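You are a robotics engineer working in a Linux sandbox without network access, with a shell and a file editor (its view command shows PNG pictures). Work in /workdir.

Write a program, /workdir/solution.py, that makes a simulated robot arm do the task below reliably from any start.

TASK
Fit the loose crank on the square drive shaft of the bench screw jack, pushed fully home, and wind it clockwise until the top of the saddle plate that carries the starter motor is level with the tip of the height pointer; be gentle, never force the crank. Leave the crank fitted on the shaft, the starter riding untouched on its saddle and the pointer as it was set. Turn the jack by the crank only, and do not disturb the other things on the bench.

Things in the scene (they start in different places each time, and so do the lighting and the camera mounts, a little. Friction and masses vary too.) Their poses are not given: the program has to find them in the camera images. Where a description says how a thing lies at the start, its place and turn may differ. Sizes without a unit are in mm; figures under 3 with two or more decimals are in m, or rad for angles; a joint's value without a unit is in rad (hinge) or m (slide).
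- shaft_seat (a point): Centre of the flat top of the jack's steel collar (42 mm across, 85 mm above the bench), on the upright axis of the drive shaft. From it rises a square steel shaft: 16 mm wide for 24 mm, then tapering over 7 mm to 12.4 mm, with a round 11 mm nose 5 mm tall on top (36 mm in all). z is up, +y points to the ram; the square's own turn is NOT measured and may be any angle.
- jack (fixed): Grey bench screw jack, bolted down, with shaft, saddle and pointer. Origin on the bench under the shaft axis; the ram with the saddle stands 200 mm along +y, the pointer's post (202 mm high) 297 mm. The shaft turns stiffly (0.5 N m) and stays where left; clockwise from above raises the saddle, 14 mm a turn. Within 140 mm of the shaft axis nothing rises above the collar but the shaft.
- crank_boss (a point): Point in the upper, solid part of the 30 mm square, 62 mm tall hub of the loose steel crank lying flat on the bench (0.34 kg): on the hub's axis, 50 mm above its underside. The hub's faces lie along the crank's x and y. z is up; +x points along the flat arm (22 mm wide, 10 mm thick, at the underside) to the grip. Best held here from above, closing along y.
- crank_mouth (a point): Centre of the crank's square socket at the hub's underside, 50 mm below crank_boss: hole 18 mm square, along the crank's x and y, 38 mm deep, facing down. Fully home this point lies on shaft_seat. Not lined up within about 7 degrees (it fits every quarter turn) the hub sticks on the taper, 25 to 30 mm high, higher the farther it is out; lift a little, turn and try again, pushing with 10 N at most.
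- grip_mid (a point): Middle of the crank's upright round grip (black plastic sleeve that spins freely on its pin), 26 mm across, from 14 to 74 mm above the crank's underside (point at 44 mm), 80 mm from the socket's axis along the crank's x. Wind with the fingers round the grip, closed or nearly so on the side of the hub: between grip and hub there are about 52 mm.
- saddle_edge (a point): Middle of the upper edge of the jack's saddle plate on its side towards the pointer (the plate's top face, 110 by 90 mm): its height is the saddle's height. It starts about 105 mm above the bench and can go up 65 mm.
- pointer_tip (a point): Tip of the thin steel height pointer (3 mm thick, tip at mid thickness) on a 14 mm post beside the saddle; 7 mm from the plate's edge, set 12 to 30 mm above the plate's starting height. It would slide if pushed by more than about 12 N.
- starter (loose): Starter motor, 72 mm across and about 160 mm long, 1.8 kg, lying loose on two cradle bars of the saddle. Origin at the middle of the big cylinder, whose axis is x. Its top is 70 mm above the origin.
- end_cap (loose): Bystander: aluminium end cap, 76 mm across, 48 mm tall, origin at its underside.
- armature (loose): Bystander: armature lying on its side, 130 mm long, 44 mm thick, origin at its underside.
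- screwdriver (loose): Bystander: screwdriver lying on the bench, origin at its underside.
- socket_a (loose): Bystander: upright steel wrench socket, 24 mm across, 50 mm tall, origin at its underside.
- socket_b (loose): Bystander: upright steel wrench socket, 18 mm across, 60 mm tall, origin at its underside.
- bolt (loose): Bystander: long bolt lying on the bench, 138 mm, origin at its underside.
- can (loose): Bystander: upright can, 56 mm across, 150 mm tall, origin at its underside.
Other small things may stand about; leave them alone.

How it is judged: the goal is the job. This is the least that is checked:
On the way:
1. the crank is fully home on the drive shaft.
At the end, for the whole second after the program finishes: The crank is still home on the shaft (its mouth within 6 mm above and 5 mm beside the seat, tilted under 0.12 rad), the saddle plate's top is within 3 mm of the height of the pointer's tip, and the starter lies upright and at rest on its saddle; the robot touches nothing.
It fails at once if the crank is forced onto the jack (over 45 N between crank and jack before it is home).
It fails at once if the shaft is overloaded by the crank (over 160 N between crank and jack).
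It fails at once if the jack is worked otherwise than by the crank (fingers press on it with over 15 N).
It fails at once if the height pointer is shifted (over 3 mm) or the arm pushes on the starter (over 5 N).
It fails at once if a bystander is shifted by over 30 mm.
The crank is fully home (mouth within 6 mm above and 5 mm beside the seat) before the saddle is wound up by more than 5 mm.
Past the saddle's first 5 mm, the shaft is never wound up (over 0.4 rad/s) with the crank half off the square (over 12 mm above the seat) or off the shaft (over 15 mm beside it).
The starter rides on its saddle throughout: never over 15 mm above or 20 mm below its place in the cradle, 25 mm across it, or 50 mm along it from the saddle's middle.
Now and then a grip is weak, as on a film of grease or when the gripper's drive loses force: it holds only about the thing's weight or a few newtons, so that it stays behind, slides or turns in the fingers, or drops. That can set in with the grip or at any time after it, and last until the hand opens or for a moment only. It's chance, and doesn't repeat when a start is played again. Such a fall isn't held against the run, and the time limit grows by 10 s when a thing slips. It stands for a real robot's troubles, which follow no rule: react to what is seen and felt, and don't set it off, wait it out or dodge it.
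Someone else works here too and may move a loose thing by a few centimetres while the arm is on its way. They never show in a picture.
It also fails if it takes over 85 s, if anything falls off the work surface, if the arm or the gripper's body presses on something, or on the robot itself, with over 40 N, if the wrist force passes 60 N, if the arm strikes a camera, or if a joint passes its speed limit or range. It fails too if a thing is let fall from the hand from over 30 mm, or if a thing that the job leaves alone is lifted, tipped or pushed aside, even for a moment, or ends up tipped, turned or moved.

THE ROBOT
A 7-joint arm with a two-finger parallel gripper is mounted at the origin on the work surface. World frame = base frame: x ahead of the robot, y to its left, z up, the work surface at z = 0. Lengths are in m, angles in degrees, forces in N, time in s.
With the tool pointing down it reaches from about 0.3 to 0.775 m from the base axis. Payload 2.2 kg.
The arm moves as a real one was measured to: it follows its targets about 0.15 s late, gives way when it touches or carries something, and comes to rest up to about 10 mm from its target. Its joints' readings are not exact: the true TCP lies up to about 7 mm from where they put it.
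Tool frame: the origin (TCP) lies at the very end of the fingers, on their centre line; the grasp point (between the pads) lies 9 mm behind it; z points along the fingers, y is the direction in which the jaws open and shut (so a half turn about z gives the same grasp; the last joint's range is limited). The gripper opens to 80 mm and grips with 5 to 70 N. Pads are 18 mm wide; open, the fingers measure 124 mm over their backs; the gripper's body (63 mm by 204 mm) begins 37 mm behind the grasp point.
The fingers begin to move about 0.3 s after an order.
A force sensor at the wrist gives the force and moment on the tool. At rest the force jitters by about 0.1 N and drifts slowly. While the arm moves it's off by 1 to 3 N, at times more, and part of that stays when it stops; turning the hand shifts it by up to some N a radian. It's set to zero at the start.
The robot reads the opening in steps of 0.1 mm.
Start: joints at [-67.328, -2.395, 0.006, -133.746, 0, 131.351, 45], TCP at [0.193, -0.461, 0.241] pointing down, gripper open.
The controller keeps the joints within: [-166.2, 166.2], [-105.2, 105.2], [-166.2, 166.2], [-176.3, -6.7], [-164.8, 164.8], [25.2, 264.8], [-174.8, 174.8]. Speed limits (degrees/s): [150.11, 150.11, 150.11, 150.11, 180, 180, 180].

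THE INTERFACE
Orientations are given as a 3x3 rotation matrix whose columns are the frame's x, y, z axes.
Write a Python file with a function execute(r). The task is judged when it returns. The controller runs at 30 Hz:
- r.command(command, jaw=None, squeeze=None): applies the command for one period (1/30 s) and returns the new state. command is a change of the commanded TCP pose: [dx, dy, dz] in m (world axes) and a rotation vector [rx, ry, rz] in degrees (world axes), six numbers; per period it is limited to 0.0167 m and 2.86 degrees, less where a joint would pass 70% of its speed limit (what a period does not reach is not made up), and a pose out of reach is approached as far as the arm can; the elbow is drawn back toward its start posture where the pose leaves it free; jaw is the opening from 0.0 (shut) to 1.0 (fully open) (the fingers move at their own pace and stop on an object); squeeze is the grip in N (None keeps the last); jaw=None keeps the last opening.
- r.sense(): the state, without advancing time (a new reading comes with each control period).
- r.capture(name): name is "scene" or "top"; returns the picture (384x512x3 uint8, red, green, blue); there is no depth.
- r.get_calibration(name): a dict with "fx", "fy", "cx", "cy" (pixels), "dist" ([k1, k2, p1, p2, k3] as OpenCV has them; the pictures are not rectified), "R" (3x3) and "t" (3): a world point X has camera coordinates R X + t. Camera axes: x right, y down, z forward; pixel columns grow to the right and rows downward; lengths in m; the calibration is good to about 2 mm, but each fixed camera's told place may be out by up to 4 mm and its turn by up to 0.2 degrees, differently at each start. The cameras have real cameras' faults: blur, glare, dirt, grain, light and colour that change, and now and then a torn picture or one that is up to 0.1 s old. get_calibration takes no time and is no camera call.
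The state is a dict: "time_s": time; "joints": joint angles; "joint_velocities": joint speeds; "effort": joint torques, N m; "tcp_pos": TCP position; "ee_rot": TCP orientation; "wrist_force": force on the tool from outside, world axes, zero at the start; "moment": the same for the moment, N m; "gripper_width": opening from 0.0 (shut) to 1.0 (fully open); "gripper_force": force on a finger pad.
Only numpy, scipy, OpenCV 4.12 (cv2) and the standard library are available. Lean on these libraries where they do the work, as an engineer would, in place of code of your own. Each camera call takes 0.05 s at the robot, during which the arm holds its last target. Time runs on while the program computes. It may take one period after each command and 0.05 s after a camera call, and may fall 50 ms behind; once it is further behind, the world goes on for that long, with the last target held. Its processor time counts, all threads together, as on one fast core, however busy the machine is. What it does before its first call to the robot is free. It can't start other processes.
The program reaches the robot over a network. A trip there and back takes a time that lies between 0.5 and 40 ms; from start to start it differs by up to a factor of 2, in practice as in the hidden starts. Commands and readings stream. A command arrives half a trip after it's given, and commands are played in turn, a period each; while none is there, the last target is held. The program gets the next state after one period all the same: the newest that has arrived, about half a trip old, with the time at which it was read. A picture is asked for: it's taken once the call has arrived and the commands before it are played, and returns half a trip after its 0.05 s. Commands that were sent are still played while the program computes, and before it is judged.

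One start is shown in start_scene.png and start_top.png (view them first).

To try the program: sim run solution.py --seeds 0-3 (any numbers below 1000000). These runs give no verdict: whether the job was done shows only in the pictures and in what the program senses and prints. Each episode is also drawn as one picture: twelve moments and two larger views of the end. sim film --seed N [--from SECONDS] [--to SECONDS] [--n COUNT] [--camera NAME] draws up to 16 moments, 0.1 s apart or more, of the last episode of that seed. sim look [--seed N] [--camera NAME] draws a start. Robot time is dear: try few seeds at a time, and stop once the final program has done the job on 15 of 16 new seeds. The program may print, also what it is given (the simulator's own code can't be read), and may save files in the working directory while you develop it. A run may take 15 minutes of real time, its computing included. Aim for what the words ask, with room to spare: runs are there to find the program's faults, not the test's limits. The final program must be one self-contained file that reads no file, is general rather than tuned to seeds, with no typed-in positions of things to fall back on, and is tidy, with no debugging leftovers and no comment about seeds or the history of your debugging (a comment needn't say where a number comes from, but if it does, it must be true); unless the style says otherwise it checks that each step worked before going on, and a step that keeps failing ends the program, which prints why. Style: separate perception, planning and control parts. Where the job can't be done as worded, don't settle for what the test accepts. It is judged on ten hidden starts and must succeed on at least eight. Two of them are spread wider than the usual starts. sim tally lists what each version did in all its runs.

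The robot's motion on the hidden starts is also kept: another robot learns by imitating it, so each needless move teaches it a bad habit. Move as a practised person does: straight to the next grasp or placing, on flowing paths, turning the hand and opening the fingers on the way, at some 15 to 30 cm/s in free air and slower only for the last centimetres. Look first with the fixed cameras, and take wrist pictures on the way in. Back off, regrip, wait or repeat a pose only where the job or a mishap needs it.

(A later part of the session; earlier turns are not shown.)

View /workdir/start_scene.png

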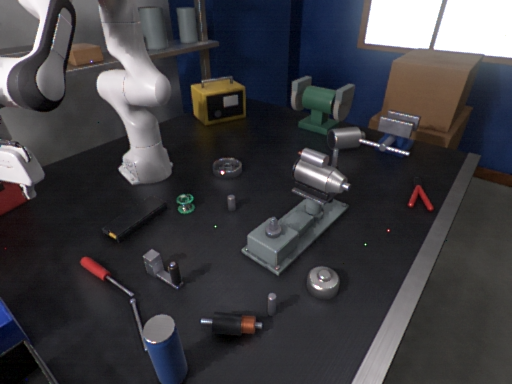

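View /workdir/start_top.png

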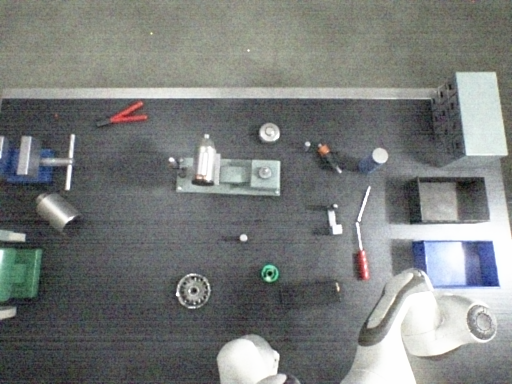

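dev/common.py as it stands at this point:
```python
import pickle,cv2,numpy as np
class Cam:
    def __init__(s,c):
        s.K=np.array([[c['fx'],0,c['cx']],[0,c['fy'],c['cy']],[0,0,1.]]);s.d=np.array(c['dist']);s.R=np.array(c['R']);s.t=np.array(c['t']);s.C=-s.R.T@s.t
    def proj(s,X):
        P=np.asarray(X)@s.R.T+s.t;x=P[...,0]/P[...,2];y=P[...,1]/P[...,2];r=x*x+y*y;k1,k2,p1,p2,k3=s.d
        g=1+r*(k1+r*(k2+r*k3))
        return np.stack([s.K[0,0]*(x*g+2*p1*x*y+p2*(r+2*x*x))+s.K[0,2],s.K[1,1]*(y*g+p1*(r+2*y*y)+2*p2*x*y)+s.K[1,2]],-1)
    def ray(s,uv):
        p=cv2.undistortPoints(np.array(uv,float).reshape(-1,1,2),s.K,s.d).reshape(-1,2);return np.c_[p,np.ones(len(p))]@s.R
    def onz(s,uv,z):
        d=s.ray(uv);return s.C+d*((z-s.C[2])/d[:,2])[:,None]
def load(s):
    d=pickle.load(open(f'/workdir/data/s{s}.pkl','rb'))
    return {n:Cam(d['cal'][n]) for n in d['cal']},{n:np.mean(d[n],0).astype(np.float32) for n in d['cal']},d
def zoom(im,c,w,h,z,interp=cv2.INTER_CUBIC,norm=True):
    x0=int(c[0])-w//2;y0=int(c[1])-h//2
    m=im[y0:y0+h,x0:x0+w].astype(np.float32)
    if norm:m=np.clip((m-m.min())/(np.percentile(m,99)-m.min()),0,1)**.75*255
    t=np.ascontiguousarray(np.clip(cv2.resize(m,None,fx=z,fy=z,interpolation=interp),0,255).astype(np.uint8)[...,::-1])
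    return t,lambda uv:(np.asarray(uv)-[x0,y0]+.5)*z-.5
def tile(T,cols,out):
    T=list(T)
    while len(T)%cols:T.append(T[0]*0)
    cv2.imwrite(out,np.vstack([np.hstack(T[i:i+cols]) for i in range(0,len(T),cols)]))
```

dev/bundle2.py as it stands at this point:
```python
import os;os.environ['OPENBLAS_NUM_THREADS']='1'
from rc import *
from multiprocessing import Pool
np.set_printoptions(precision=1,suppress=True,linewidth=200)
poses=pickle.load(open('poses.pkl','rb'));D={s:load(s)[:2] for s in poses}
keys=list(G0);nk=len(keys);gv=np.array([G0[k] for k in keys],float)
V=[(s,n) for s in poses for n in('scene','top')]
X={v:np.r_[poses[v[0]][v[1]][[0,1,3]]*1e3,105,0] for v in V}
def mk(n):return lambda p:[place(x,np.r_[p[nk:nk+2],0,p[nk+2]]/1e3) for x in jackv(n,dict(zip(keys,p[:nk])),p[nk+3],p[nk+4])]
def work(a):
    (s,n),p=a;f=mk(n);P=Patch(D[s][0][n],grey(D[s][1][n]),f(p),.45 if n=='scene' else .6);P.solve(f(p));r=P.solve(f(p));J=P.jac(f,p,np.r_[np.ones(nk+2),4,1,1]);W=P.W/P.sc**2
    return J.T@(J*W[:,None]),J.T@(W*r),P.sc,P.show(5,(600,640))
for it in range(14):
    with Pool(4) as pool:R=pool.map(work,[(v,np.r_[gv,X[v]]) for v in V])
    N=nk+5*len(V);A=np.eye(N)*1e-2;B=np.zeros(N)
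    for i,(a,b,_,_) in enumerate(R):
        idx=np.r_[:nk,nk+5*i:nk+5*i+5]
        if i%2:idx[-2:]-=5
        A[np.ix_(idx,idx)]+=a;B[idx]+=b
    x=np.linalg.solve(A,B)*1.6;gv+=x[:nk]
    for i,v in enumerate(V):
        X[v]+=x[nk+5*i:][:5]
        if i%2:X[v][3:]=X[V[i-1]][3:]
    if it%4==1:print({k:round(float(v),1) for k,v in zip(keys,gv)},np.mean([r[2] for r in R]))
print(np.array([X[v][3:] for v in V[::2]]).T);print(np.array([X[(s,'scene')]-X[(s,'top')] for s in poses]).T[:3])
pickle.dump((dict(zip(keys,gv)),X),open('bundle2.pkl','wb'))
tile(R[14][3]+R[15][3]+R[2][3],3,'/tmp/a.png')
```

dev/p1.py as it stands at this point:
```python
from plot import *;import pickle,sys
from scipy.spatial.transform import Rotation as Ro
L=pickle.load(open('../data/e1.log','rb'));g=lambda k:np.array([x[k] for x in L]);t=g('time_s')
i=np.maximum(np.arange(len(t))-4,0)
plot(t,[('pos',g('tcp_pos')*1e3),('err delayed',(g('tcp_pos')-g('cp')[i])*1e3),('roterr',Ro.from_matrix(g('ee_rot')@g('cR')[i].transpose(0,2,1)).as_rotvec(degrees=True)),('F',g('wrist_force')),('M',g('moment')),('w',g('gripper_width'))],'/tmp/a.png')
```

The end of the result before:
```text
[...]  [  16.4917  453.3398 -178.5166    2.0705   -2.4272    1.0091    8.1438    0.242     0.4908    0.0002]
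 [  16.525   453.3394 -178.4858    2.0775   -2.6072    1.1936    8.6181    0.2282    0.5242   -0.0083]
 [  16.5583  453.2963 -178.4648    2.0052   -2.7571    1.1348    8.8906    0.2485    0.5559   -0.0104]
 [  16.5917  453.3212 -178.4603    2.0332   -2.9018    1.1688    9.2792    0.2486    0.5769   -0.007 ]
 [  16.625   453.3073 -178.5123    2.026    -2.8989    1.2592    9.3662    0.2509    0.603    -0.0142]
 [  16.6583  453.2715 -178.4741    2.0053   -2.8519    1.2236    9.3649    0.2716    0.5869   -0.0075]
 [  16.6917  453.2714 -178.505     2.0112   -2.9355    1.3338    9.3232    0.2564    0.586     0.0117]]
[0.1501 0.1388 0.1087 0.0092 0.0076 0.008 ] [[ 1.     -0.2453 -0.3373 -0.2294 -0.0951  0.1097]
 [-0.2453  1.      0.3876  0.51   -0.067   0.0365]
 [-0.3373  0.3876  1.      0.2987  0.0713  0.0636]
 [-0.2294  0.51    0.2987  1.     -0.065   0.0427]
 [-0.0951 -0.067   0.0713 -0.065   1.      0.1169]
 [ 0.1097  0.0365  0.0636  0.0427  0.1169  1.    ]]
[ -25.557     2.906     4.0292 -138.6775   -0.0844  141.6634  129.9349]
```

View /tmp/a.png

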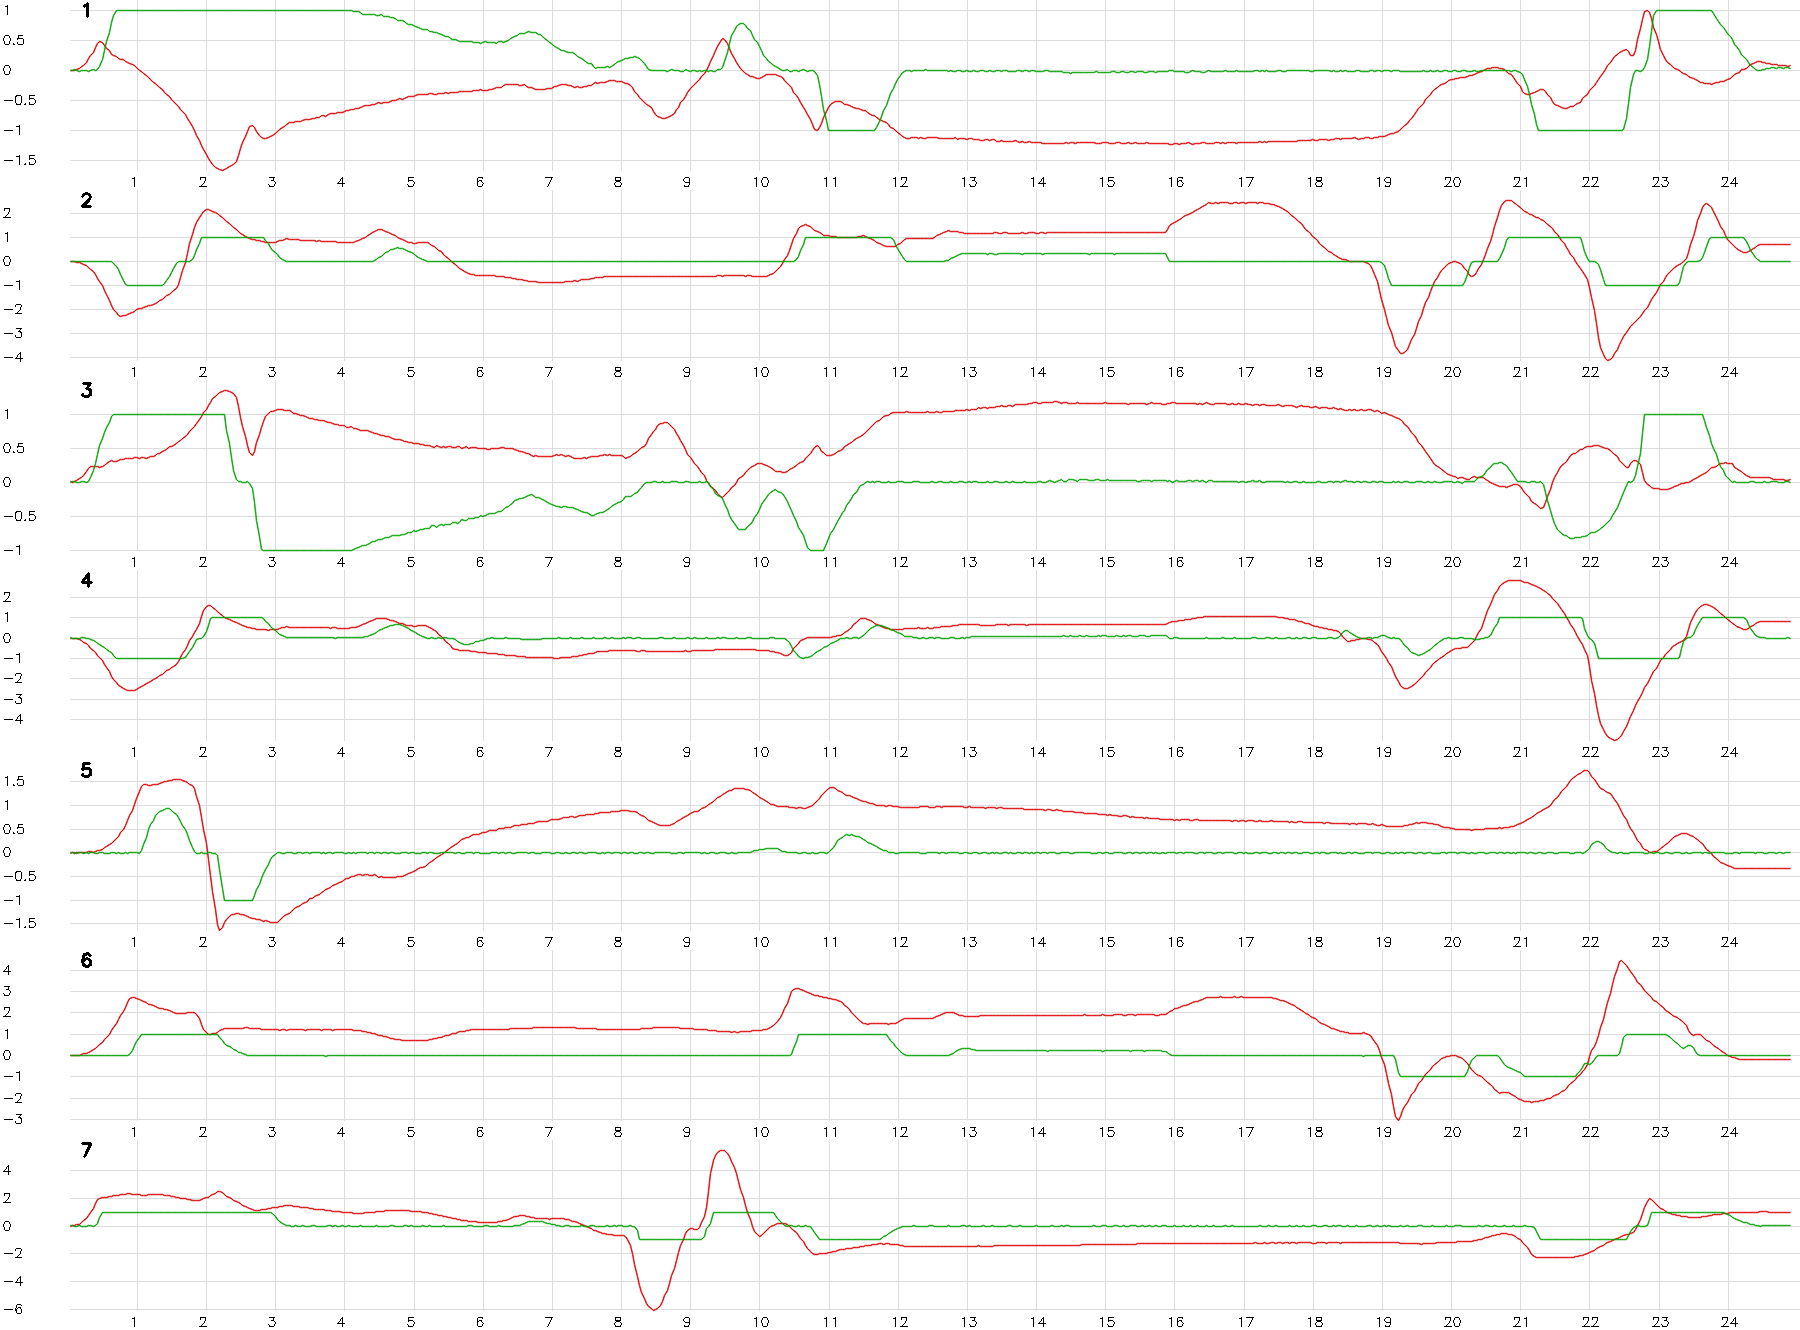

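```bash
cd /workdir; cat > dev/part1.py <<'E'
"""Fit the crank on the screw jack and wind the saddle up to the height pointer.

Parts: geometry (the known shapes), perception (models fitted to the two fixed cameras),
planning (hand poses and paths), control (the arm and its guarded moves) and the job's steps.
Lengths are in m and angles in rad, except where the shapes are drawn up in mm.
"""
from collections import deque

import cv2
import numpy as np
from scipy.interpolate import BSpline
from scipy.spatial.transform import Rotation

cv2.setNumThreads(1)


class JobError(Exception):
    """The job cannot go on."""


# ---------------------------------------------------------------- geometry

MM = 1e-3
UP = np.array([0.0, 0.0, 1.0])
SEAT_HEIGHT = 85 * MM
SHAFT_LENGTH = 36 * MM
POST_TOP = np.array([0, 297, 202]) * MM
POST_RADIUS = 7 * MM
SADDLE_START = 105 * MM
LEAD = 14 * MM                  # saddle rise per turn
HUB_WIDTH = 30 * MM
CRANK_RADIUS = 80 * MM
GRIP_WIDTH = 26 * MM
JAW_SPAN = 80 * MM


def turned(vector):
    return Rotation.from_rotvec(vector).as_matrix()


def turn_between(first, second):
    return Rotation.from_matrix(second @ first.T).as_rotvec()


def rot_z(angle):
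    c, s = np.cos(angle), np.sin(angle)
    return np.array([[c, -s, 0], [s, c, 0], [0, 0, 1]])


def wrap(angle, period=2 * np.pi):
    return (angle + period / 2) % period - period / 2


class Pose:
    """A frame; calling it maps its own coordinates to its parent's."""

    def __init__(self, pos, rot):
        self.pos, self.rot = np.array(pos, float), np.array(rot, float)

    @classmethod
    def flat(cls, x, y, yaw, z=0.0):
        return cls([x, y, z], rot_z(yaw))

    @property
    def yaw(self):
        return np.arctan2(self.rot[1, 0], self.rot[0, 0])

    def __call__(self, points):
        return np.asarray(points) @ self.rot.T + self.pos

    def shifted(self, offset):
        return Pose(self.pos + offset, self.rot)


def box(x0, x1, y0, y1, z0, z1):
    """A solid is a pair of rings of corners, in m, drawn up from sizes in mm."""
    ring = [[x0, y0], [x1, y0], [x1, y1], [x0, y1]]
    return np.array([[corner + [z] for corner in ring] for z in (z0, z1)]) * MM


def rod(u, v, radius, start, end, end_radius=None, sides=16, axis=2):
    """A cylinder or cone along z through (x, y) = (u, v), or along x through (y, z)."""
    a = np.arange(sides) * 2 * np.pi / sides
    rings = [np.c_[u + r * np.cos(a), v + r * np.sin(a), np.full(sides, w)]
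             for r, w in ((radius, start), (end_radius or radius, end))]
    return np.roll(rings, axis - 2, axis=2) * MM


# Solids are listed in painting order, from the bottom up.
JACK_BODY = [
    box(-65, 65, -59, 318, 0, 10), rod(0, 297, 13, 10, 32, sides=10),
    rod(0, 297, 7, 32, 202, sides=10), rod(0, 200, 35, 10, 28), rod(0, 200, 24, 28, 97),
    box(-29, 29, 49, 158, 10, 40), box(-49, 49, -49, 49, 10, 68), rod(0, 0, 21, 68, 85),
    rod(0, 0, 9.5, 85, 112, sides=8), rod(0, 0, 7, 112, 121, 5.5, sides=8)]
SADDLE = [box(-55, 55, 155, 245, -8, 0), box(-54, 54, 170, 230, 0, 22)]
STARTER = [
    rod(200, 50.4, 36, -52, 52, axis=0), rod(200, 50.4, 36, 52, 88, 22, axis=0),
    rod(200, 50.4, 9, 88, 106, sides=8, axis=0)]
SOLENOID = rod(200, 102.4, 18, -45, 25, sides=12, axis=0)
CRANK_HUB = [box(-15, 15, -15, 15, 0, 62)]
CRANK_HANDLE = [box(15, 93, -11, 11, 0, 10), rod(80, 0, 13, 14, 74, sides=12),
                rod(80, 0, 7, 74, 78, sides=8)]


def jack_solids(jack, saddle_height, starter_shift, eye):
    starter = STARTER if (eye - jack.pos) @ jack.rot[:, 0] > 0 else STARTER[::-1]
    solids = JACK_BODY + [s + saddle_height * UP for s in SADDLE]
    solids += [s + [starter_shift, 0, saddle_height] for s in starter + [SOLENOID]]
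    return [jack(s) for s in solids]


def crank_solids(crank, eye):
    handle_in_front = (eye - crank.pos) @ crank.rot[:, 0] > HUB_WIDTH / 2
    solids = CRANK_HUB + CRANK_HANDLE if handle_in_front else CRANK_HANDLE + CRANK_HUB
    return [crank(s) for s in solids]


def hand_solids(hand, opening):
    """Generous outlines of fingers, gripper body and wrist."""
    gap = opening / MM / 2
    solids = [box(-11, 11, gap - 1, gap + 20, -50, 2), box(-11, 11, -gap - 20, 1 - gap, -50, 2),
              box(-33, 33, -106, 106, -125, -43), rod(0, 0, 58, -300, -110, sides=8)]
    return [hand(s) for s in solids]


# -------------------------------------------------------------- perception

class Camera:
    def __init__(self, calibration):
        c = calibration
        self.focal, self.centre = np.array([c["fx"], c["fy"]]), np.array([c["cx"], c["cy"]])
        self.dist, self.rot = np.array(c["dist"]), np.array(c["R"])
        self.eye = -self.rot.T @ np.array(c["t"])

    def project(self, points):
        """As cv2.projectPoints, without the cost of its Jacobian."""
        p = (points - self.eye) @ self.rot.T
        x, y = p[..., 0] / p[..., 2], p[..., 1] / p[..., 2]
        k1, k2, p1, p2, k3 = self.dist
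        r2 = np.minimum(x * x + y * y, 2.0)
        gain = 1 + r2 * (k1 + r2 * (k2 + r2 * k3)) + 2 * (p1 * y + p2 * x)
        return np.stack([x * gain + p2 * r2, y * gain + p1 * r2], -1) * self.focal + self.centre


class View:
    """One camera's grey picture (the median of some frames) and where the hand is not in it."""

    def __init__(self, camera, frames, blockers=()):
        greys = [cv2.cvtColor(f, cv2.COLOR_RGB2GRAY).astype(np.float32) for f in frames]
        greys = [g * (110 / max(float(g.mean()), 1.0)) for g in greys]
        self.camera = camera
        self.grey = np.median(greys, axis=0) if len(greys) > 1 else greys[0]
        self.clear = np.ones_like(self.grey)
        for solid in blockers:
            corners = camera.project(solid.reshape(-1, 3)).round().astype(np.int32)
            cv2.fillConvexPoly(self.clear, cv2.convexHull(corners), 0)

    def edge_field(self, grid):
        """Soft unit gradients of the picture resampled on a level grid of world points."""
        uv = self.camera.project(grid).astype(np.float32)
        plane = cv2.remap(self.grey, uv, None, cv2.INTER_LINEAR, borderMode=cv2.BORDER_REPLICATE)
        slope = np.array(np.gradient(cv2.GaussianBlur(plane, (0, 0), 0.9)))
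        clear = cv2.remap(self.clear, uv, None, cv2.INTER_LINEAR)
        return slope * clear / np.sqrt((slope ** 2).sum(0) + 36)


def outline_candidates(views, solids, centre, reach, yaws, cell, spacing, count):
    """Poses on the bench, best first, where the solids' tops show as bright shapes."""
    pad = int(max(np.linalg.norm(s[1, :, :2], axis=1).max() for s in solids) / cell) + 2
    half = (np.asarray(reach) / cell).astype(int)
    xs, ys = (c + cell * np.arange(-h - pad, h + pad + 1) for c, h in zip(centre, half))
    nx, ny = 2 * half + 1
    votes = np.zeros((len(yaws), nx, ny), np.float32)
    for solid in solids:
        ring = solid[1]
        grid = np.stack(np.meshgrid(xs, ys, ring[:1, 2], indexing="ij"), -1)[:, :, 0]
        field = sum(view.edge_field(grid) for view in views)
        for corner, side in zip(ring, np.roll(ring, -1, 0) - ring):
            length = np.linalg.norm(side)
            n = max(1, round(length / spacing))
            points = corner + np.outer((np.arange(n) + 0.5) / n, side)
            inward = np.cross(UP, side) / length
            for vote, yaw in zip(votes, yaws):
                rot = rot_z(yaw)
                normal = rot @ inward
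                evidence = cv2.addWeighted(field[0], normal[0], field[1], normal[1], 0)
                for i, j, _ in np.rint(points @ rot.T / cell).astype(int) + pad:
                    vote += evidence[i:i + nx, j:j + ny]
    best, poses = votes.max(0), []
    for _ in range(count):
        j, i = cv2.minMaxLoc(best)[3]
        poses.append(Pose.flat(xs[i + pad], ys[j + pad], yaws[votes[:, i, j].argmax()]))
        cv2.circle(best, (j, i), int(0.02 / cell), -1e3, -1)
    return poses


class Patch:
    """Compares part of a view with a drawing of some solids.

    The light is unknown, so every face's brightness is solved for, and only the fine
    detail of the two pictures is compared.
    """
    FINE = 5    # the drawing's pixels per camera pixel

    def __init__(self, view, solids):
        uv = view.camera.project(np.vstack([s.reshape(-1, 3) for s in solids]))
        size = np.array(view.grey.shape[::-1])
        self.corner = np.clip(uv.min(0).astype(int) - 6, 0, size - 12)
        end = np.clip(uv.max(0).astype(int) + 7, self.corner + 12, size)
        window = np.s_[self.corner[1]:end[1], self.corner[0]:end[0]]
        self.camera, self.shape = view.camera, view.grey[window].shape
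        self.seen = self.detail(view.grey[window]).ravel()
        self.clear = cv2.erode(view.clear[window], np.ones((3, 3))).ravel()
        self.weight = self.clear.copy()
        self.shade = np.zeros(256, np.float32)
        self.pixel = np.kron(np.arange(self.seen.size).reshape(self.shape),
                             np.ones((self.FINE, self.FINE), int))
        self.match = 0.0

    @staticmethod
    def detail(picture, blur=0.0):
        return (cv2.GaussianBlur(picture, (5, 5), np.hypot(0.6, blur))
                - cv2.GaussianBlur(picture, (9, 9), np.hypot(1.8, blur)))

    def face_numbers(self, solids):
        canvas, number = np.zeros(self.pixel.shape, np.uint8), 0
        for solid in solids:
            uv = (self.camera.project(solid) - self.corner + 0.5) * self.FINE - 0.5
            a, b = np.rint(uv * 16).astype(np.int32)
            after = np.arange(1 - len(a), 1)
            for face in [a[::-1], b, *np.stack([a, a[after], b[after], b], 1)]:
                number += 1
                if cv2.contourArea(face, True) < 0:
                    cv2.fillConvexPoly(canvas, face, number, cv2.LINE_8, 4)
        return canvas

    def draw(self, solids):
        fine = cv2.LUT(self.face_numbers(solids), self.shade)
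        picture = cv2.resize(fine, self.shape[::-1], interpolation=cv2.INTER_AREA)
        return self.detail(picture, 0.5).ravel()

    def compare(self, solids):
        """Solve for the faces' brightness; return the residual and its robust weights."""
        numbers = self.face_numbers(solids)
        pixels, numbers = self.pixel[numbers > 0], numbers[numbers > 0]
        used = np.bincount(numbers, minlength=256) > 0
        used[1:3] = True
        n = used.sum()
        cover = np.bincount(pixels * n + (np.cumsum(used) - 1)[numbers],
                            minlength=self.seen.size * n).astype(np.float32) / self.FINE ** 2
        near = np.bincount(pixels, minlength=self.seen.size).astype(np.uint8).reshape(self.shape)
        near = cv2.dilate(near, np.ones((5, 5))).ravel() * self.clear > 0
        if near.sum() < 60:
            self.match = 0.0
            return self.seen, 0 * self.weight
        basis = self.detail(cover.reshape(*self.shape, n), 0.5).reshape(-1, n)[near]
        residual = self.seen.copy()
        for _ in range(2):
            weighted = basis.T * self.weight[near]
            self.shade[used] = np.linalg.solve(weighted @ basis + 1e-3 * np.eye(n),
                                               weighted @ self.seen[near])
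            residual[near] = self.seen[near] - basis @ self.shade[used]
            scale = 2.5 * np.median(np.abs(residual[near])) + 0.3
            self.weight = self.clear / (1 + (residual / scale) ** 2)
        self.match = 1 - np.abs(residual[near]).sum() / (np.abs(self.seen[near]).sum() + 1e-6)
        return residual, self.weight / scale ** 2


def fit_model(views, solids_for, guess, steps, rounds):
    """Gauss-Newton fit of solids_for(parameters, eye) to the views.

    Returns the parameters and the share of each view's detail that the model explains.
    """
    x, steps = np.array(guess, float), np.array(steps)
    patches = [Patch(view, solids_for(x, view.camera.eye)) for view in views]
    for _ in range(rounds):
        normal, pull = 0.2 * np.eye(len(x)), np.zeros(len(x))
        for patch in patches:
            eye = patch.camera.eye
            residual, weight = patch.compare(solids_for(x, eye))
            if weight.any():
                slope = np.array([patch.draw(solids_for(x + d, eye)) - patch.draw(solids_for(x - d, eye))
                                  for d in np.diag(steps)]) / 2
                normal += (slope * weight) @ slope.T
                pull += (slope * weight) @ residual
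        change = np.clip(1.7 * np.linalg.solve(normal, pull), -4, 4)
        x += change * steps
        if np.abs(change).max() < 0.15:
            break
    return x, [patch.match for patch in patches]


def find_jack(views):
    """Return the jack's pose and its saddle's height, and make the cameras agree on them."""
    guess = outline_candidates(views.values(), [JACK_BODY[0], JACK_BODY[6]], (0.55, 0.0), (0.27, 0.42),
                               np.radians(np.arange(-75, 76, 3)), 5 * MM, 16 * MM, 1)[0]

    def solids(p, eye):
        return jack_solids(Pose.flat(*p[:3]), p[3], p[4], eye)

    fits = {}
    for name, view in views.items():
        fits[name], (match,) = fit_model([view], solids, [*guess.pos[:2], guess.yaw, SADDLE_START, 0],
                                         [MM, MM, 0.004, MM, 2 * MM], 10)
        if match < 0.2:
            raise JobError(f"the jack was not found in the {name} picture")
    jack = Pose.flat(*(0.65 * fits["top"][:3] + 0.35 * fits["scene"][:3]))
    for name, view in views.items():
        view.camera.eye[:2] += jack.pos[:2] - fits[name][:2]
    return jack, fits["scene"][3]


def fit_lying_crank(views, guess, rounds):
    def solids(p, eye):
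        return crank_solids(Pose.flat(*p, guess.pos[2]), eye)

    p, match = fit_model(views, solids, [*guess.pos[:2], guess.yaw], [MM, MM, 0.02], rounds)
    return Pose.flat(*p, guess.pos[2]), np.mean(match)


def find_crank(views, centre=(0.52, -0.1), reach=(0.28, 0.45)):
    """Return the pose of the crank lying flat on the bench, or None."""
    guesses = outline_candidates(views, [CRANK_HUB[0], CRANK_HANDLE[0], CRANK_HANDLE[2]], centre, reach,
                                 np.radians(np.arange(-180, 180, 5)), 3 * MM, 9 * MM, 6)
    fits = [fit_lying_crank(views, guess, 2) for guess in guesses]
    print(np.round([f[1] for f in fits], 2))  #DBG
    crank, match = fit_lying_crank(views, max(fits, key=lambda fit: fit[1])[0], 5)
    print(match)  #DBG
    return crank if match > 0.25 else None
E
cd dev; cat > tp.py <<'E'
import os;os.environ['OPENBLAS_NUM_THREADS']='1'
from common import zoom,tile,pickle
from part1 import *
import time,sys
T=[]
for s in range(24):
    d=pickle.load(open(f'../data/s{s}.pkl','rb'));t0=time.time()
    V={n:View(Camera(d['cal'][n]),d[n][:3]) for n in d['cal']};j,h=find_jack(V);t1=time.time();c=find_crank(list(V.values()));t2=time.time()
    print(s,j.pos.round(4),round(j.yaw,3),round(h*1e3,1),c and (c.pos.round(4),round(np.degrees(c.yaw),1)),'%.2f %.2f'%(t1-t0,t2-t1))
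    for n,v in V.items():
        t,f=zoom(np.mean(d[n],0),v.camera.project(c([.04,0,.03])),58,58,4)
        for so in crank_solids(c,v.camera.eye):cv2.polylines(t,[(f(v.camera.project(so[1]))*8).astype(np.int32)],True,(0,0,255),1,cv2.LINE_AA,3)
        T.append(t)
tile(T,8,'/tmp/a.png')
E
python3 tp.py
```

View /tmp/a.png

```text
[0.43 0.2  0.21 0.19 0.14 0.14]
0.440312
0 [ 0.5    -0.0593  0.    ] -0.291 107.6 (array([ 0.4242, -0.2858,  0.    ]), np.float64(-41.1)) 0.76 0.29
[0.54 0.22 0.18 0.11 0.17 0.13]
0.5916631
1 [0.4748 0.1904 0.    ] 0.27 108.0 (array([ 0.5849, -0.1808,  0.    ]), np.float64(31.2)) 0.49 0.23
[0.54 0.23 0.15 0.09 0.19 0.08]
0.5411986
2 [0.6097 0.0218 0.    ] -0.245 106.8 (array([ 0.541 , -0.2782,  0.    ]), np.float64(21.5)) 0.45 0.22
[0.49 0.28 0.16 0.14 0.13 0.14]
0.54047525
3 [ 0.557  -0.0098  0.    ] 0.05 107.9 (array([ 0.4466, -0.2138,  0.    ]), np.float64(-22.9)) 0.47 0.24
[0.33 0.17 0.21 0.17 0.09 0.16]
0.42316702
4 [0.5649 0.0245 0.    ] -0.253 106.9 (array([ 0.4069, -0.1302,  0.    ]), np.float64(21.1)) 0.57 0.25
[0.49 0.2  0.17 0.21 0.13 0.16]
0.5049822
5 [0.517  0.1575 0.    ] -0.128 105.2 (array([ 0.5843, -0.2889,  0.    ]), np.float64(45.1)) 0.36 0.21
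[0.65 0.33 0.15 0.16 0.13 0.24]
0.673072
6 [ 0.4693 -0.0068  0.    ] -0.071 106.8 (array([ 0.4975, -0.1873,  0.    ]), np.float64(4.5)) 0.52 0.22
[0.59 0.19 0.2  0.19 0.29 0.15]
0.5953813
7 [0.585 0.002 0.   ] -0.163 108.5 (array([ 0.4602, -0.1548,  0.    ]), np.float64(-14.2)) 0.56 0.22
[0.37 0.2  0.23 0.16 0.25 0.43]
0.46531034
8 [0.5387 0.1285 0.    ] 0.17 105.2 (array([0.3151, 0.0389, 0.    ]), np.float64(-40.8)) 0.51 0.23
[0.48 0.15 0.18 0.14 0.04 0.14]
0.4987031
9 [0.653  0.0905 0.    ] 0.166 105.4 (array([ 0.5023, -0.3054,  0.    ]), np.float64(-5.1)) 0.32 0.22
[0.6  0.16 0.29 0.17 0.18 0.17]
0.59327245
10 [0.558  0.0432 0.    ] -0.212 105.9 (array([ 0.4208, -0.3017,  0.    ]), np.float64(10.7)) 0.47 0.21
[0.56 0.2  0.18 0.23 0.17 0.21]
0.5939125
11 [0.5291 0.0206 0.    ] -0.281 108.7 (array([ 0.5786, -0.2373,  0.    ]), np.float64(-18.0)) 0.36 0.21
[0.59 0.19 0.16 0.21 0.16 0.14]
0.5905798
12 [0.4271 0.2086 0.    ] -0.191 105.7 (array([ 0.5339, -0.2586,  0.    ]), np.float64(-44.6)) 0.43 0.20
[0.6  0.3  0.18 0.13 0.17 0.16]
0.6037303
13 [0.5317 0.1125 0.    ] -0.141 104.3 (array([ 0.5656, -0.1022,  0.    ]), np.float64(-10.7)) 0.42 0.21
[0.55 0.2  0.07 0.12 0.23 0.16]
0.60592115
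14 [0.6482 0.1287 0.    ] 0.217 107.2 (array([ 0.3974, -0.3055,  0.    ]), np.float64(-23.7)) 0.40 0.25
[0.51 0.17 0.26 0.09 0.39 0.19]
0.5509415
15 [0.4961 0.0445 0.    ] -0.272 105.2 (array([ 0.5941, -0.1672,  0.    ]), np.float64(19.8)) 0.43 0.21
[0.65 0.27 0.14 0.17 0.16 0.18]
0.65800893
16 [0.5963 0.0238 0.    ] -0.091 102.9 (array([ 0.4576, -0.1527,  0.    ]), np.float64(24.0)) 0.36 0.23
[0.37 0.17 0.18 0.13 0.11 0.12]
0.4811369
17 [0.5324 0.0084 0.    ] -0.077 104.4 (array([ 0.4673, -0.1588,  0.    ]), np.float64(34.6)) 0.44 0.23
[0.39 0.24 0.14 0.18 0.14 0.14]
0.4346904
18 [0.5197 0.1383 0.    ] -0.25 103.5 (array([ 0.4242, -0.2211,  0.    ]), np.float64(0.5)) 0.48 0.22
[0.52 0.3  0.15 0.14 0.16 0.14]
0.520386
19 [0.5439 0.035  0.    ] -0.262 105.3 (array([ 0.5762, -0.2395,  0.    ]), np.float64(-1.8)) 0.34 0.21
[0.45 0.16 0.45 0.14 0.13 0.14]
0.46283677
20 [0.487 0.08  0.   ] 0.015 106.5 (array([ 0.4599, -0.3475,  0.    ]), np.float64(-68.6)) 0.40 0.22
[0.49 0.17 0.16 0.17 0.14 0.16]
0.59200907
21 [0.6017 0.0406 0.    ] -0.248 105.0 (array([ 0.569 , -0.1448,  0.    ]), np.float64(-46.0)) 0.43 0.21
[0.51 0.23 0.13 0.14 0.16 0.16]
0.530919
22 [0.6404 0.0353 0.    ] 0.091 105.9 (array([ 0.5306, -0.2333,  0.    ]), np.float64(0.6)) 0.31 0.22
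[0.16 0.4  0.17 0.46 0.12 0.15]
0.48013157
23 [0.5321 0.0193 0.    ] -0.235 107.4 (array([0.3075, 0.046 , 0.    ]), np.float64(-38.4)) 0.54 0.25
```

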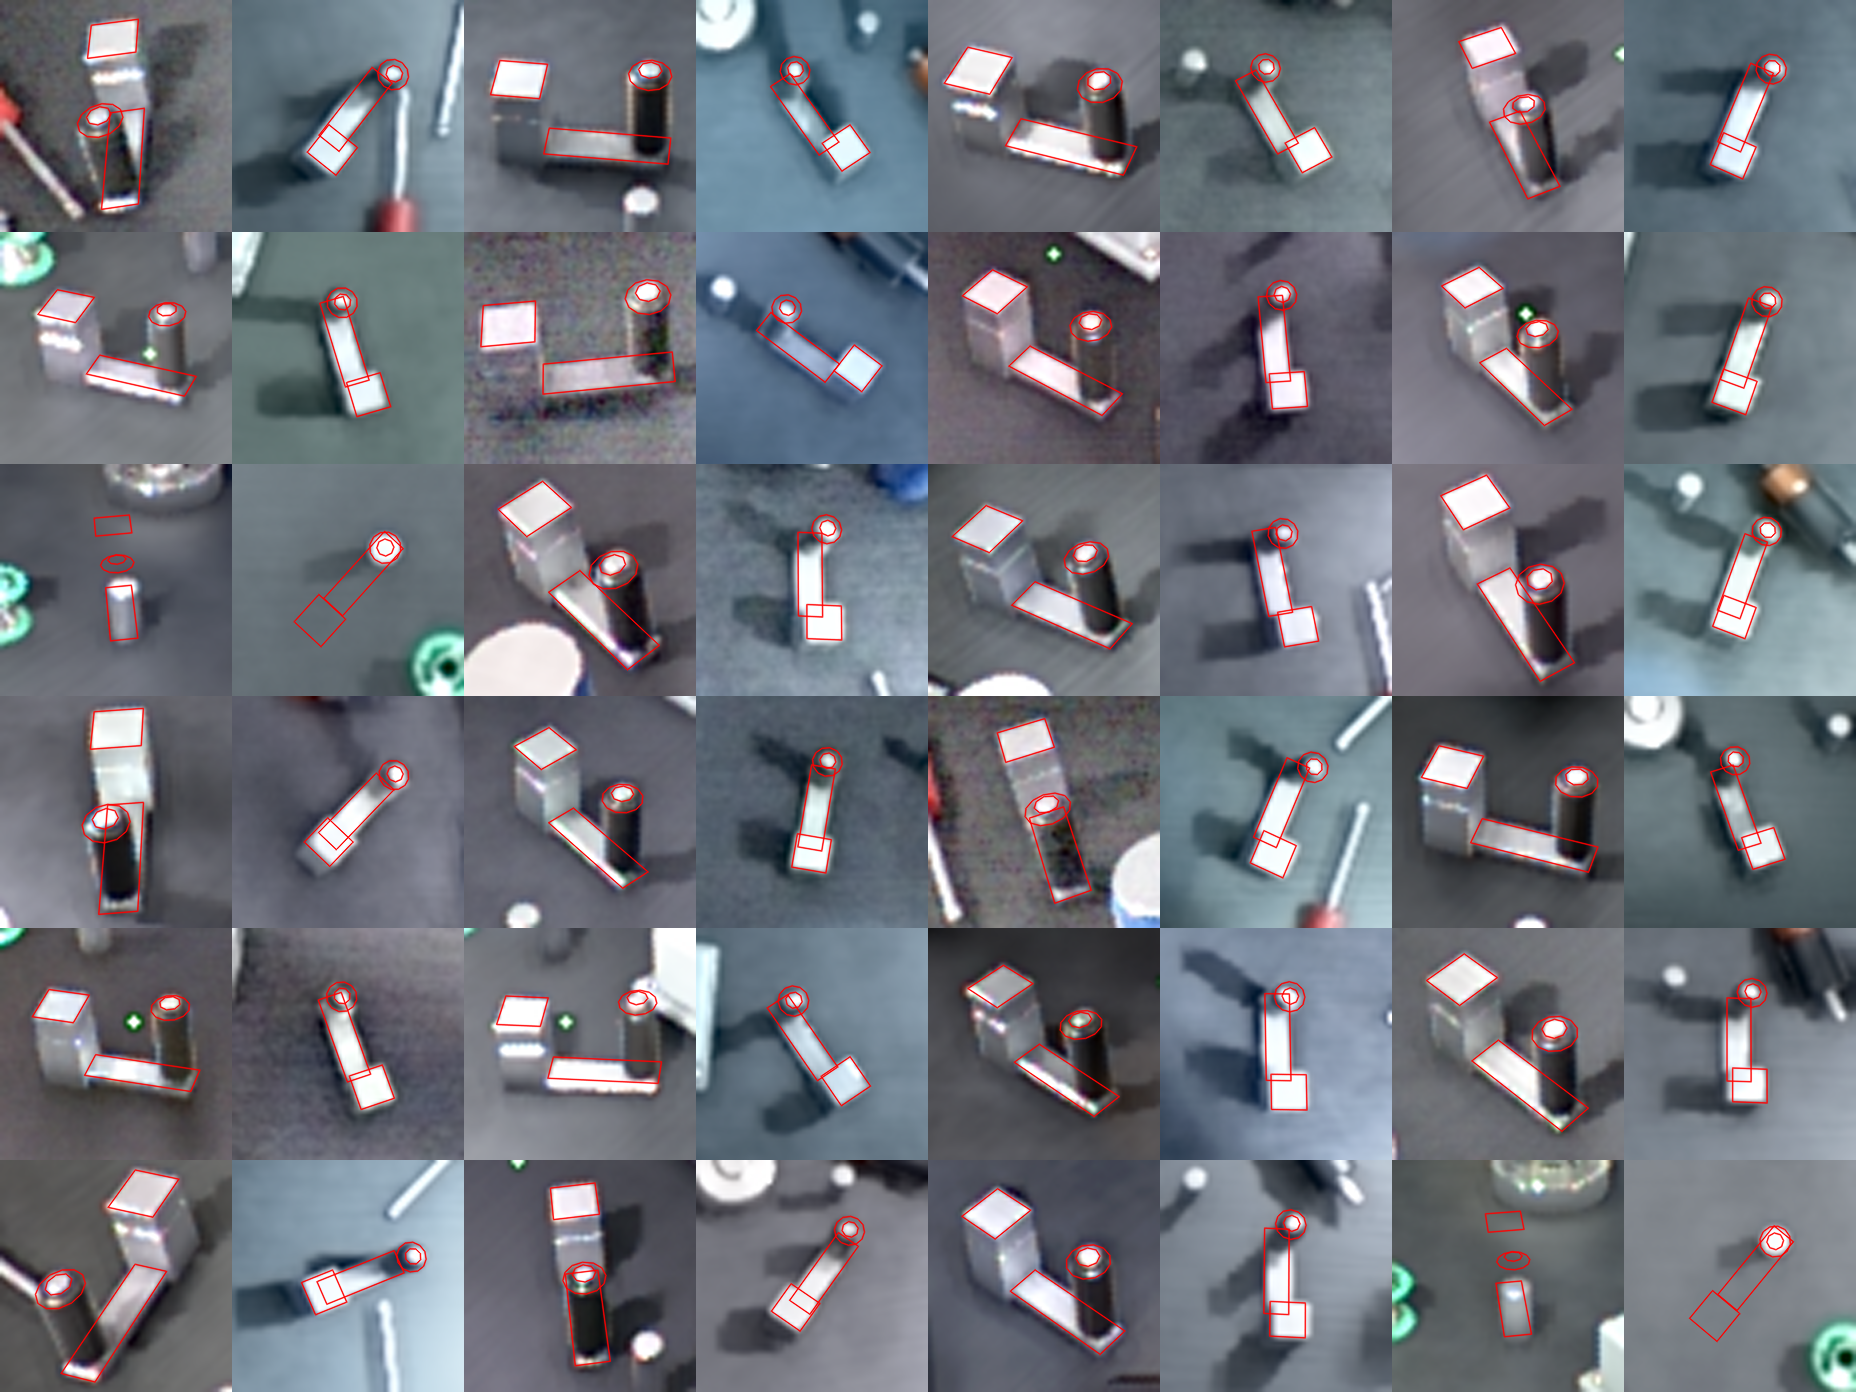

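```bash
cd /workdir/dev; python3 - <<'E'
s=open('part1.py').read()
a=s.index('def outline_candidates');b=s.index('class Patch')
s=s[:a]+'''def rim(solid, spacing):
    """Points round the solid's top face, and the inward direction at each."""
    points, inward = [], []
    for corner, side in zip(solid[1], np.roll(solid[1], -1, 0) - solid[1]):
        length = np.linalg.norm(side)
        n = max(1, round(length / spacing))
        points += [corner + side * (k + 0.5) / n for k in range(n)]
        inward += [np.cross(UP, side) / length] * n
    return np.array(points), np.array(inward)


def outline_candidates(views, solids, centre, reach, yaws, cell, count):
    """(Pose, score) on the bench, best first, where all the solids' tops show as bright shapes."""
    pad = int(max(np.linalg.norm(s[1, :, :2], axis=1).max() for s in solids) / cell) + 2
    half = (np.asarray(reach) / cell).astype(int)
    xs, ys = (c + cell * np.arange(-h - pad, h + pad + 1) for c, h in zip(centre, half))
    nx, ny = 2 * half + 1
    scores = np.ones((len(yaws), nx, ny), np.float32)
    for solid in solids:
        points, inward = rim(solid, 3 * cell)
        grid = np.stack(np.meshgrid(xs, ys, points[:1, 2], indexing="ij"), -1)[:, :, 0]
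        field = sum(view.edge_field(grid) for view in views) / (len(views) * len(points))
        for score, yaw in zip(scores, yaws):
            rot, vote = rot_z(yaw), np.zeros_like(score)
            for (i, j, _), normal in zip(np.rint(points @ rot.T / cell).astype(int) + pad, inward @ rot.T):
                along_x, along_y = field[:, i:i + nx, j:j + ny]
                vote += cv2.addWeighted(along_x, normal[0], along_y, normal[1], 0)
            score *= np.maximum(vote, 0) + 0.05
    best, found = scores.max(0), []
    for _ in range(count):
        _, score, _, (j, i) = cv2.minMaxLoc(best)
        pose = Pose.flat(xs[i + pad], ys[j + pad], yaws[scores[:, i, j].argmax()])
        found.append((pose, score ** (1 / len(solids))))
        cv2.circle(best, (j, i), int(0.02 / cell), 0, -1)
    return found


'''+s[b:]
s=s.replace("5 * MM, 16 * MM, 1)[0]","5 * MM, 1)[0][0]")
a=s.index('def find_crank')
s=s[:a]+'''def find_crank(views, centre=(0.52, -0.1), reach=(0.28, 0.45), yaws=np.radians(np.arange(0, 360, 5))):
    """Return the pose of the crank lying flat on the bench, or None."""
    tops = [CRANK_HUB[0], CRANK_HANDLE[0], CRANK_HANDLE[2]]
    found = outline_candidates(views, tops, centre, reach, yaws, 3 * MM, 5)
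    fits = [(*fit_lying_crank(views, guess, 6), score) for guess, score in found]
    print(np.round([f[1:] for f in fits], 2).tolist())  #DBG
    crank, match, score = max(fits, key=lambda fit: fit[1] * fit[2])
    return crank if match * score > 0.15 else None
'''
open('part1.py','w').write(s)
E
python3 tp.py; cat > bc.py <<'E'
import os;os.environ['OPENBLAS_NUM_THREADS']='1'
import pickle;from part1 import *
R=[]
for s in range(24):
    d=pickle.load(open(f'../data/s{s}.pkl','rb'))
    V={n:View(Camera(d['cal'][n]),d[n]) for n in d['cal']};j,h=find_jack(V);c=find_crank(list(V.values()))
    def so(p,eye):
        k=Pose.flat(*p[:3]);H=[box(15,p[3],-11,11,0,10),rod(80,0,13,14,74,sides=12),rod(80,0,p[4],74,p[5],sides=8)]
        return [k(x) for x in (CRANK_HUB+H if (eye-k.pos)@k.rot[:,0]>.015 else H+CRANK_HUB)]
    p,m=fit_model([V['scene']],so,[*c.pos[:2],c.yaw,93,7,78],[MM,MM,.02,1,1,1],15)
    a,b=[fit_lying_crank([V[n]],c,10)[0] for n in V]
    R.append(np.r_[p[3:],(a.pos-b.pos)[:2]*1e3,np.degrees(a.yaw-b.yaw)])
print(np.median(R,0),np.std(R,0))
E
python3 bc.py | tail -2
```

```text
[[0.44, 0.69], [0.18, 0.52], [0.15, 0.47], [0.11, 0.46], [0.18, 0.45]]
0 [ 0.5    -0.0593  0.    ] -0.291 107.6 (array([ 0.424 , -0.2858,  0.    ]), np.float64(-40.7)) 0.60 0.25
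[[0.59, 0.84], [0.26, 0.41], [0.15, 0.41], [0.11, 0.4], [0.2, 0.37]]
1 [0.4748 0.1904 0.    ] 0.27 108.0 (array([ 0.5849, -0.1808,  0.    ]), np.float64(31.2)) 0.47 0.26
[[0.54, 0.88], [0.19, 0.53], [0.18, 0.52], [0.22, 0.48], [0.06, 0.47]]
2 [0.6095 0.0208 0.    ] -0.246 107.3 (array([ 0.5412, -0.2783,  0.    ]), np.float64(21.5)) 0.45 0.22
[[0.6, 0.8], [0.17, 0.49], [0.14, 0.48], [0.2, 0.45], [0.18, 0.44]]
3 [ 0.5571 -0.0104  0.    ] 0.05 107.3 (array([ 0.4467, -0.2133,  0.    ]), np.float64(-23.2)) 0.42 0.27
[[0.52, 0.87], [0.17, 0.48], [0.18, 0.48], [0.2, 0.45], [0.11, 0.44]]
4 [0.5654 0.0228 0.    ] -0.253 109.2 (array([ 0.4072, -0.1278,  0.    ]), np.float64(19.4)) 0.55 0.27
[[0.51, 0.82], [0.2, 0.45], [0.12, 0.42], [0.19, 0.41], [0.13, 0.4]]
5 [0.517  0.1575 0.    ] -0.128 105.2 (array([ 0.5844, -0.2889,  0.    ]), np.float64(45.1)) 0.35 0.23
[[0.67, 0.87], [0.14, 0.5], [0.14, 0.47], [0.16, 0.46], [0.14, 0.45]]
6 [ 0.4693 -0.0068  0.    ] -0.071 106.8 (array([ 0.4975, -0.1873,  0.    ]), np.float64(4.4)) 0.51 0.24
[[0.6, 0.83], [0.47, 0.48], [0.19, 0.47], [0.13, 0.46], [0.13, 0.44]]
7 [0.585 0.002 0.   ] -0.163 108.5 (array([ 0.4602, -0.1548,  0.    ]), np.float64(-14.2)) 0.54 0.24
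[[0.37, 0.64], [0.22, 0.54], [0.23, 0.47], [0.17, 0.43], [0.15, 0.43]]
8 [0.5387 0.1285 0.    ] 0.17 105.2 (array([ 0.4474, -0.2909,  0.    ]), np.float64(-44.6)) 0.51 0.27
[[0.5, 0.81], [0.15, 0.48], [0.04, 0.45], [0.09, 0.45], [0.23, 0.45]]
9 [0.653  0.0905 0.    ] 0.166 105.4 (array([ 0.5023, -0.3054,  0.    ]), np.float64(-5.1)) 0.33 0.26
[[0.6, 0.86], [0.15, 0.55], [0.23, 0.46], [0.1, 0.44], [0.16, 0.43]]
10 [0.558  0.0432 0.    ] -0.212 105.9 (array([ 0.4209, -0.3017,  0.    ]), np.float64(10.7)) 0.48 0.25
[[0.59, 0.82], [0.24, 0.47], [0.3, 0.47], [0.1, 0.41], [0.14, 0.41]]
11 [0.5291 0.0206 0.    ] -0.281 108.7 (array([ 0.5786, -0.2373,  0.    ]), np.float64(-18.0)) 0.34 0.24
[[0.57, 0.64], [0.18, 0.47], [0.15, 0.44], [0.22, 0.41], [0.17, 0.41]]
12 [0.4271 0.2086 0.    ] -0.191 105.7 (array([ 0.5337, -0.2585,  0.    ]), np.float64(-44.1)) 0.44 0.25
[[0.6, 0.86], [0.16, 0.5], [0.19, 0.47], [0.13, 0.43], [0.13, 0.43]]
13 [0.5317 0.1125 0.    ] -0.141 104.3 (array([ 0.5656, -0.1022,  0.    ]), np.float64(-10.6)) 0.41 0.24
[[0.61, 0.66], [0.2, 0.47], [0.33, 0.45], [0.39, 0.44], [0.05, 0.44]]
14 [0.6482 0.1285 0.    ] 0.217 106.5 (array([ 0.3974, -0.3054,  0.    ]), np.float64(-23.7)) 0.46 0.25
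[[0.55, 0.84], [0.2, 0.47], [0.17, 0.47], [0.11, 0.45], [0.17, 0.43]]
15 [0.4961 0.0445 0.    ] -0.272 105.2 (array([ 0.5942, -0.1672,  0.    ]), np.float64(19.8)) 0.41 0.26
[[0.66, 0.83], [0.29, 0.47], [0.21, 0.46], [0.2, 0.45], [0.22, 0.44]]
16 [0.5963 0.0238 0.    ] -0.091 102.9 (array([ 0.4574, -0.1527,  0.    ]), np.float64(24.1)) 0.35 0.25
[[0.46, 0.79], [0.13, 0.5], [0.19, 0.45], [0.17, 0.43], [0.18, 0.43]]
17 [0.5324 0.0084 0.    ] -0.077 104.4 (array([ 0.4675, -0.1591,  0.    ]), np.float64(34.5)) 0.43 0.25
[[0.44, 0.85], [0.27, 0.54], [0.17, 0.41], [0.18, 0.4], [0.1, 0.39]]
18 [0.5197 0.1383 0.    ] -0.25 103.5 (array([ 0.4241, -0.221 ,  0.    ]), np.float64(1.0)) 0.46 0.25
[[0.53, 0.86], [0.17, 0.53], [0.09, 0.45], [0.18, 0.45], [0.11, 0.44]]
19 [0.5439 0.035  0.    ] -0.262 105.3 (array([ 0.5762, -0.2395,  0.    ]), np.float64(-1.8)) 0.34 0.26
[[0.46, 0.79], [0.23, 0.5], [0.15, 0.44], [0.15, 0.43], [0.08, 0.41]]
20 [0.487 0.08  0.   ] 0.015 106.5 (array([ 0.4599, -0.3475,  0.    ]), np.float64(-68.6)) 0.40 0.24
[[0.59, 0.61], [0.19, 0.48], [0.11, 0.43], [0.16, 0.43], [0.18, 0.43]]
21 [0.6017 0.0406 0.    ] -0.248 105.0 (array([ 0.5691, -0.1447,  0.    ]), np.float64(-46.1)) 0.44 0.27
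[[0.53, 0.82], [0.15, 0.53], [0.14, 0.45], [0.17, 0.45], [0.17, 0.44]]
22 [0.6406 0.0351 0.    ] 0.09 106.0 (array([ 0.5304, -0.2334,  0.    ]), np.float64(0.5)) 0.33 0.22
[[0.46, 0.57], [0.2, 0.54], [0.06, 0.44], [0.18, 0.44], [0.17, 0.44]]
23 [0.5322 0.0192 0.    ] -0.234 105.1 (array([ 0.3798, -0.2397,  0.    ]), np.float64(-27.8)) 0.52 0.26
[ 9.10880245e+01  6.95817619e+00  7.83644782e+01  4.12205332e-01
 -3.82933651e-01  7.84091322e-02] [1.51930379 0.48864532 1.42861553 1.21179242 2.65102648 1.16276516]
```

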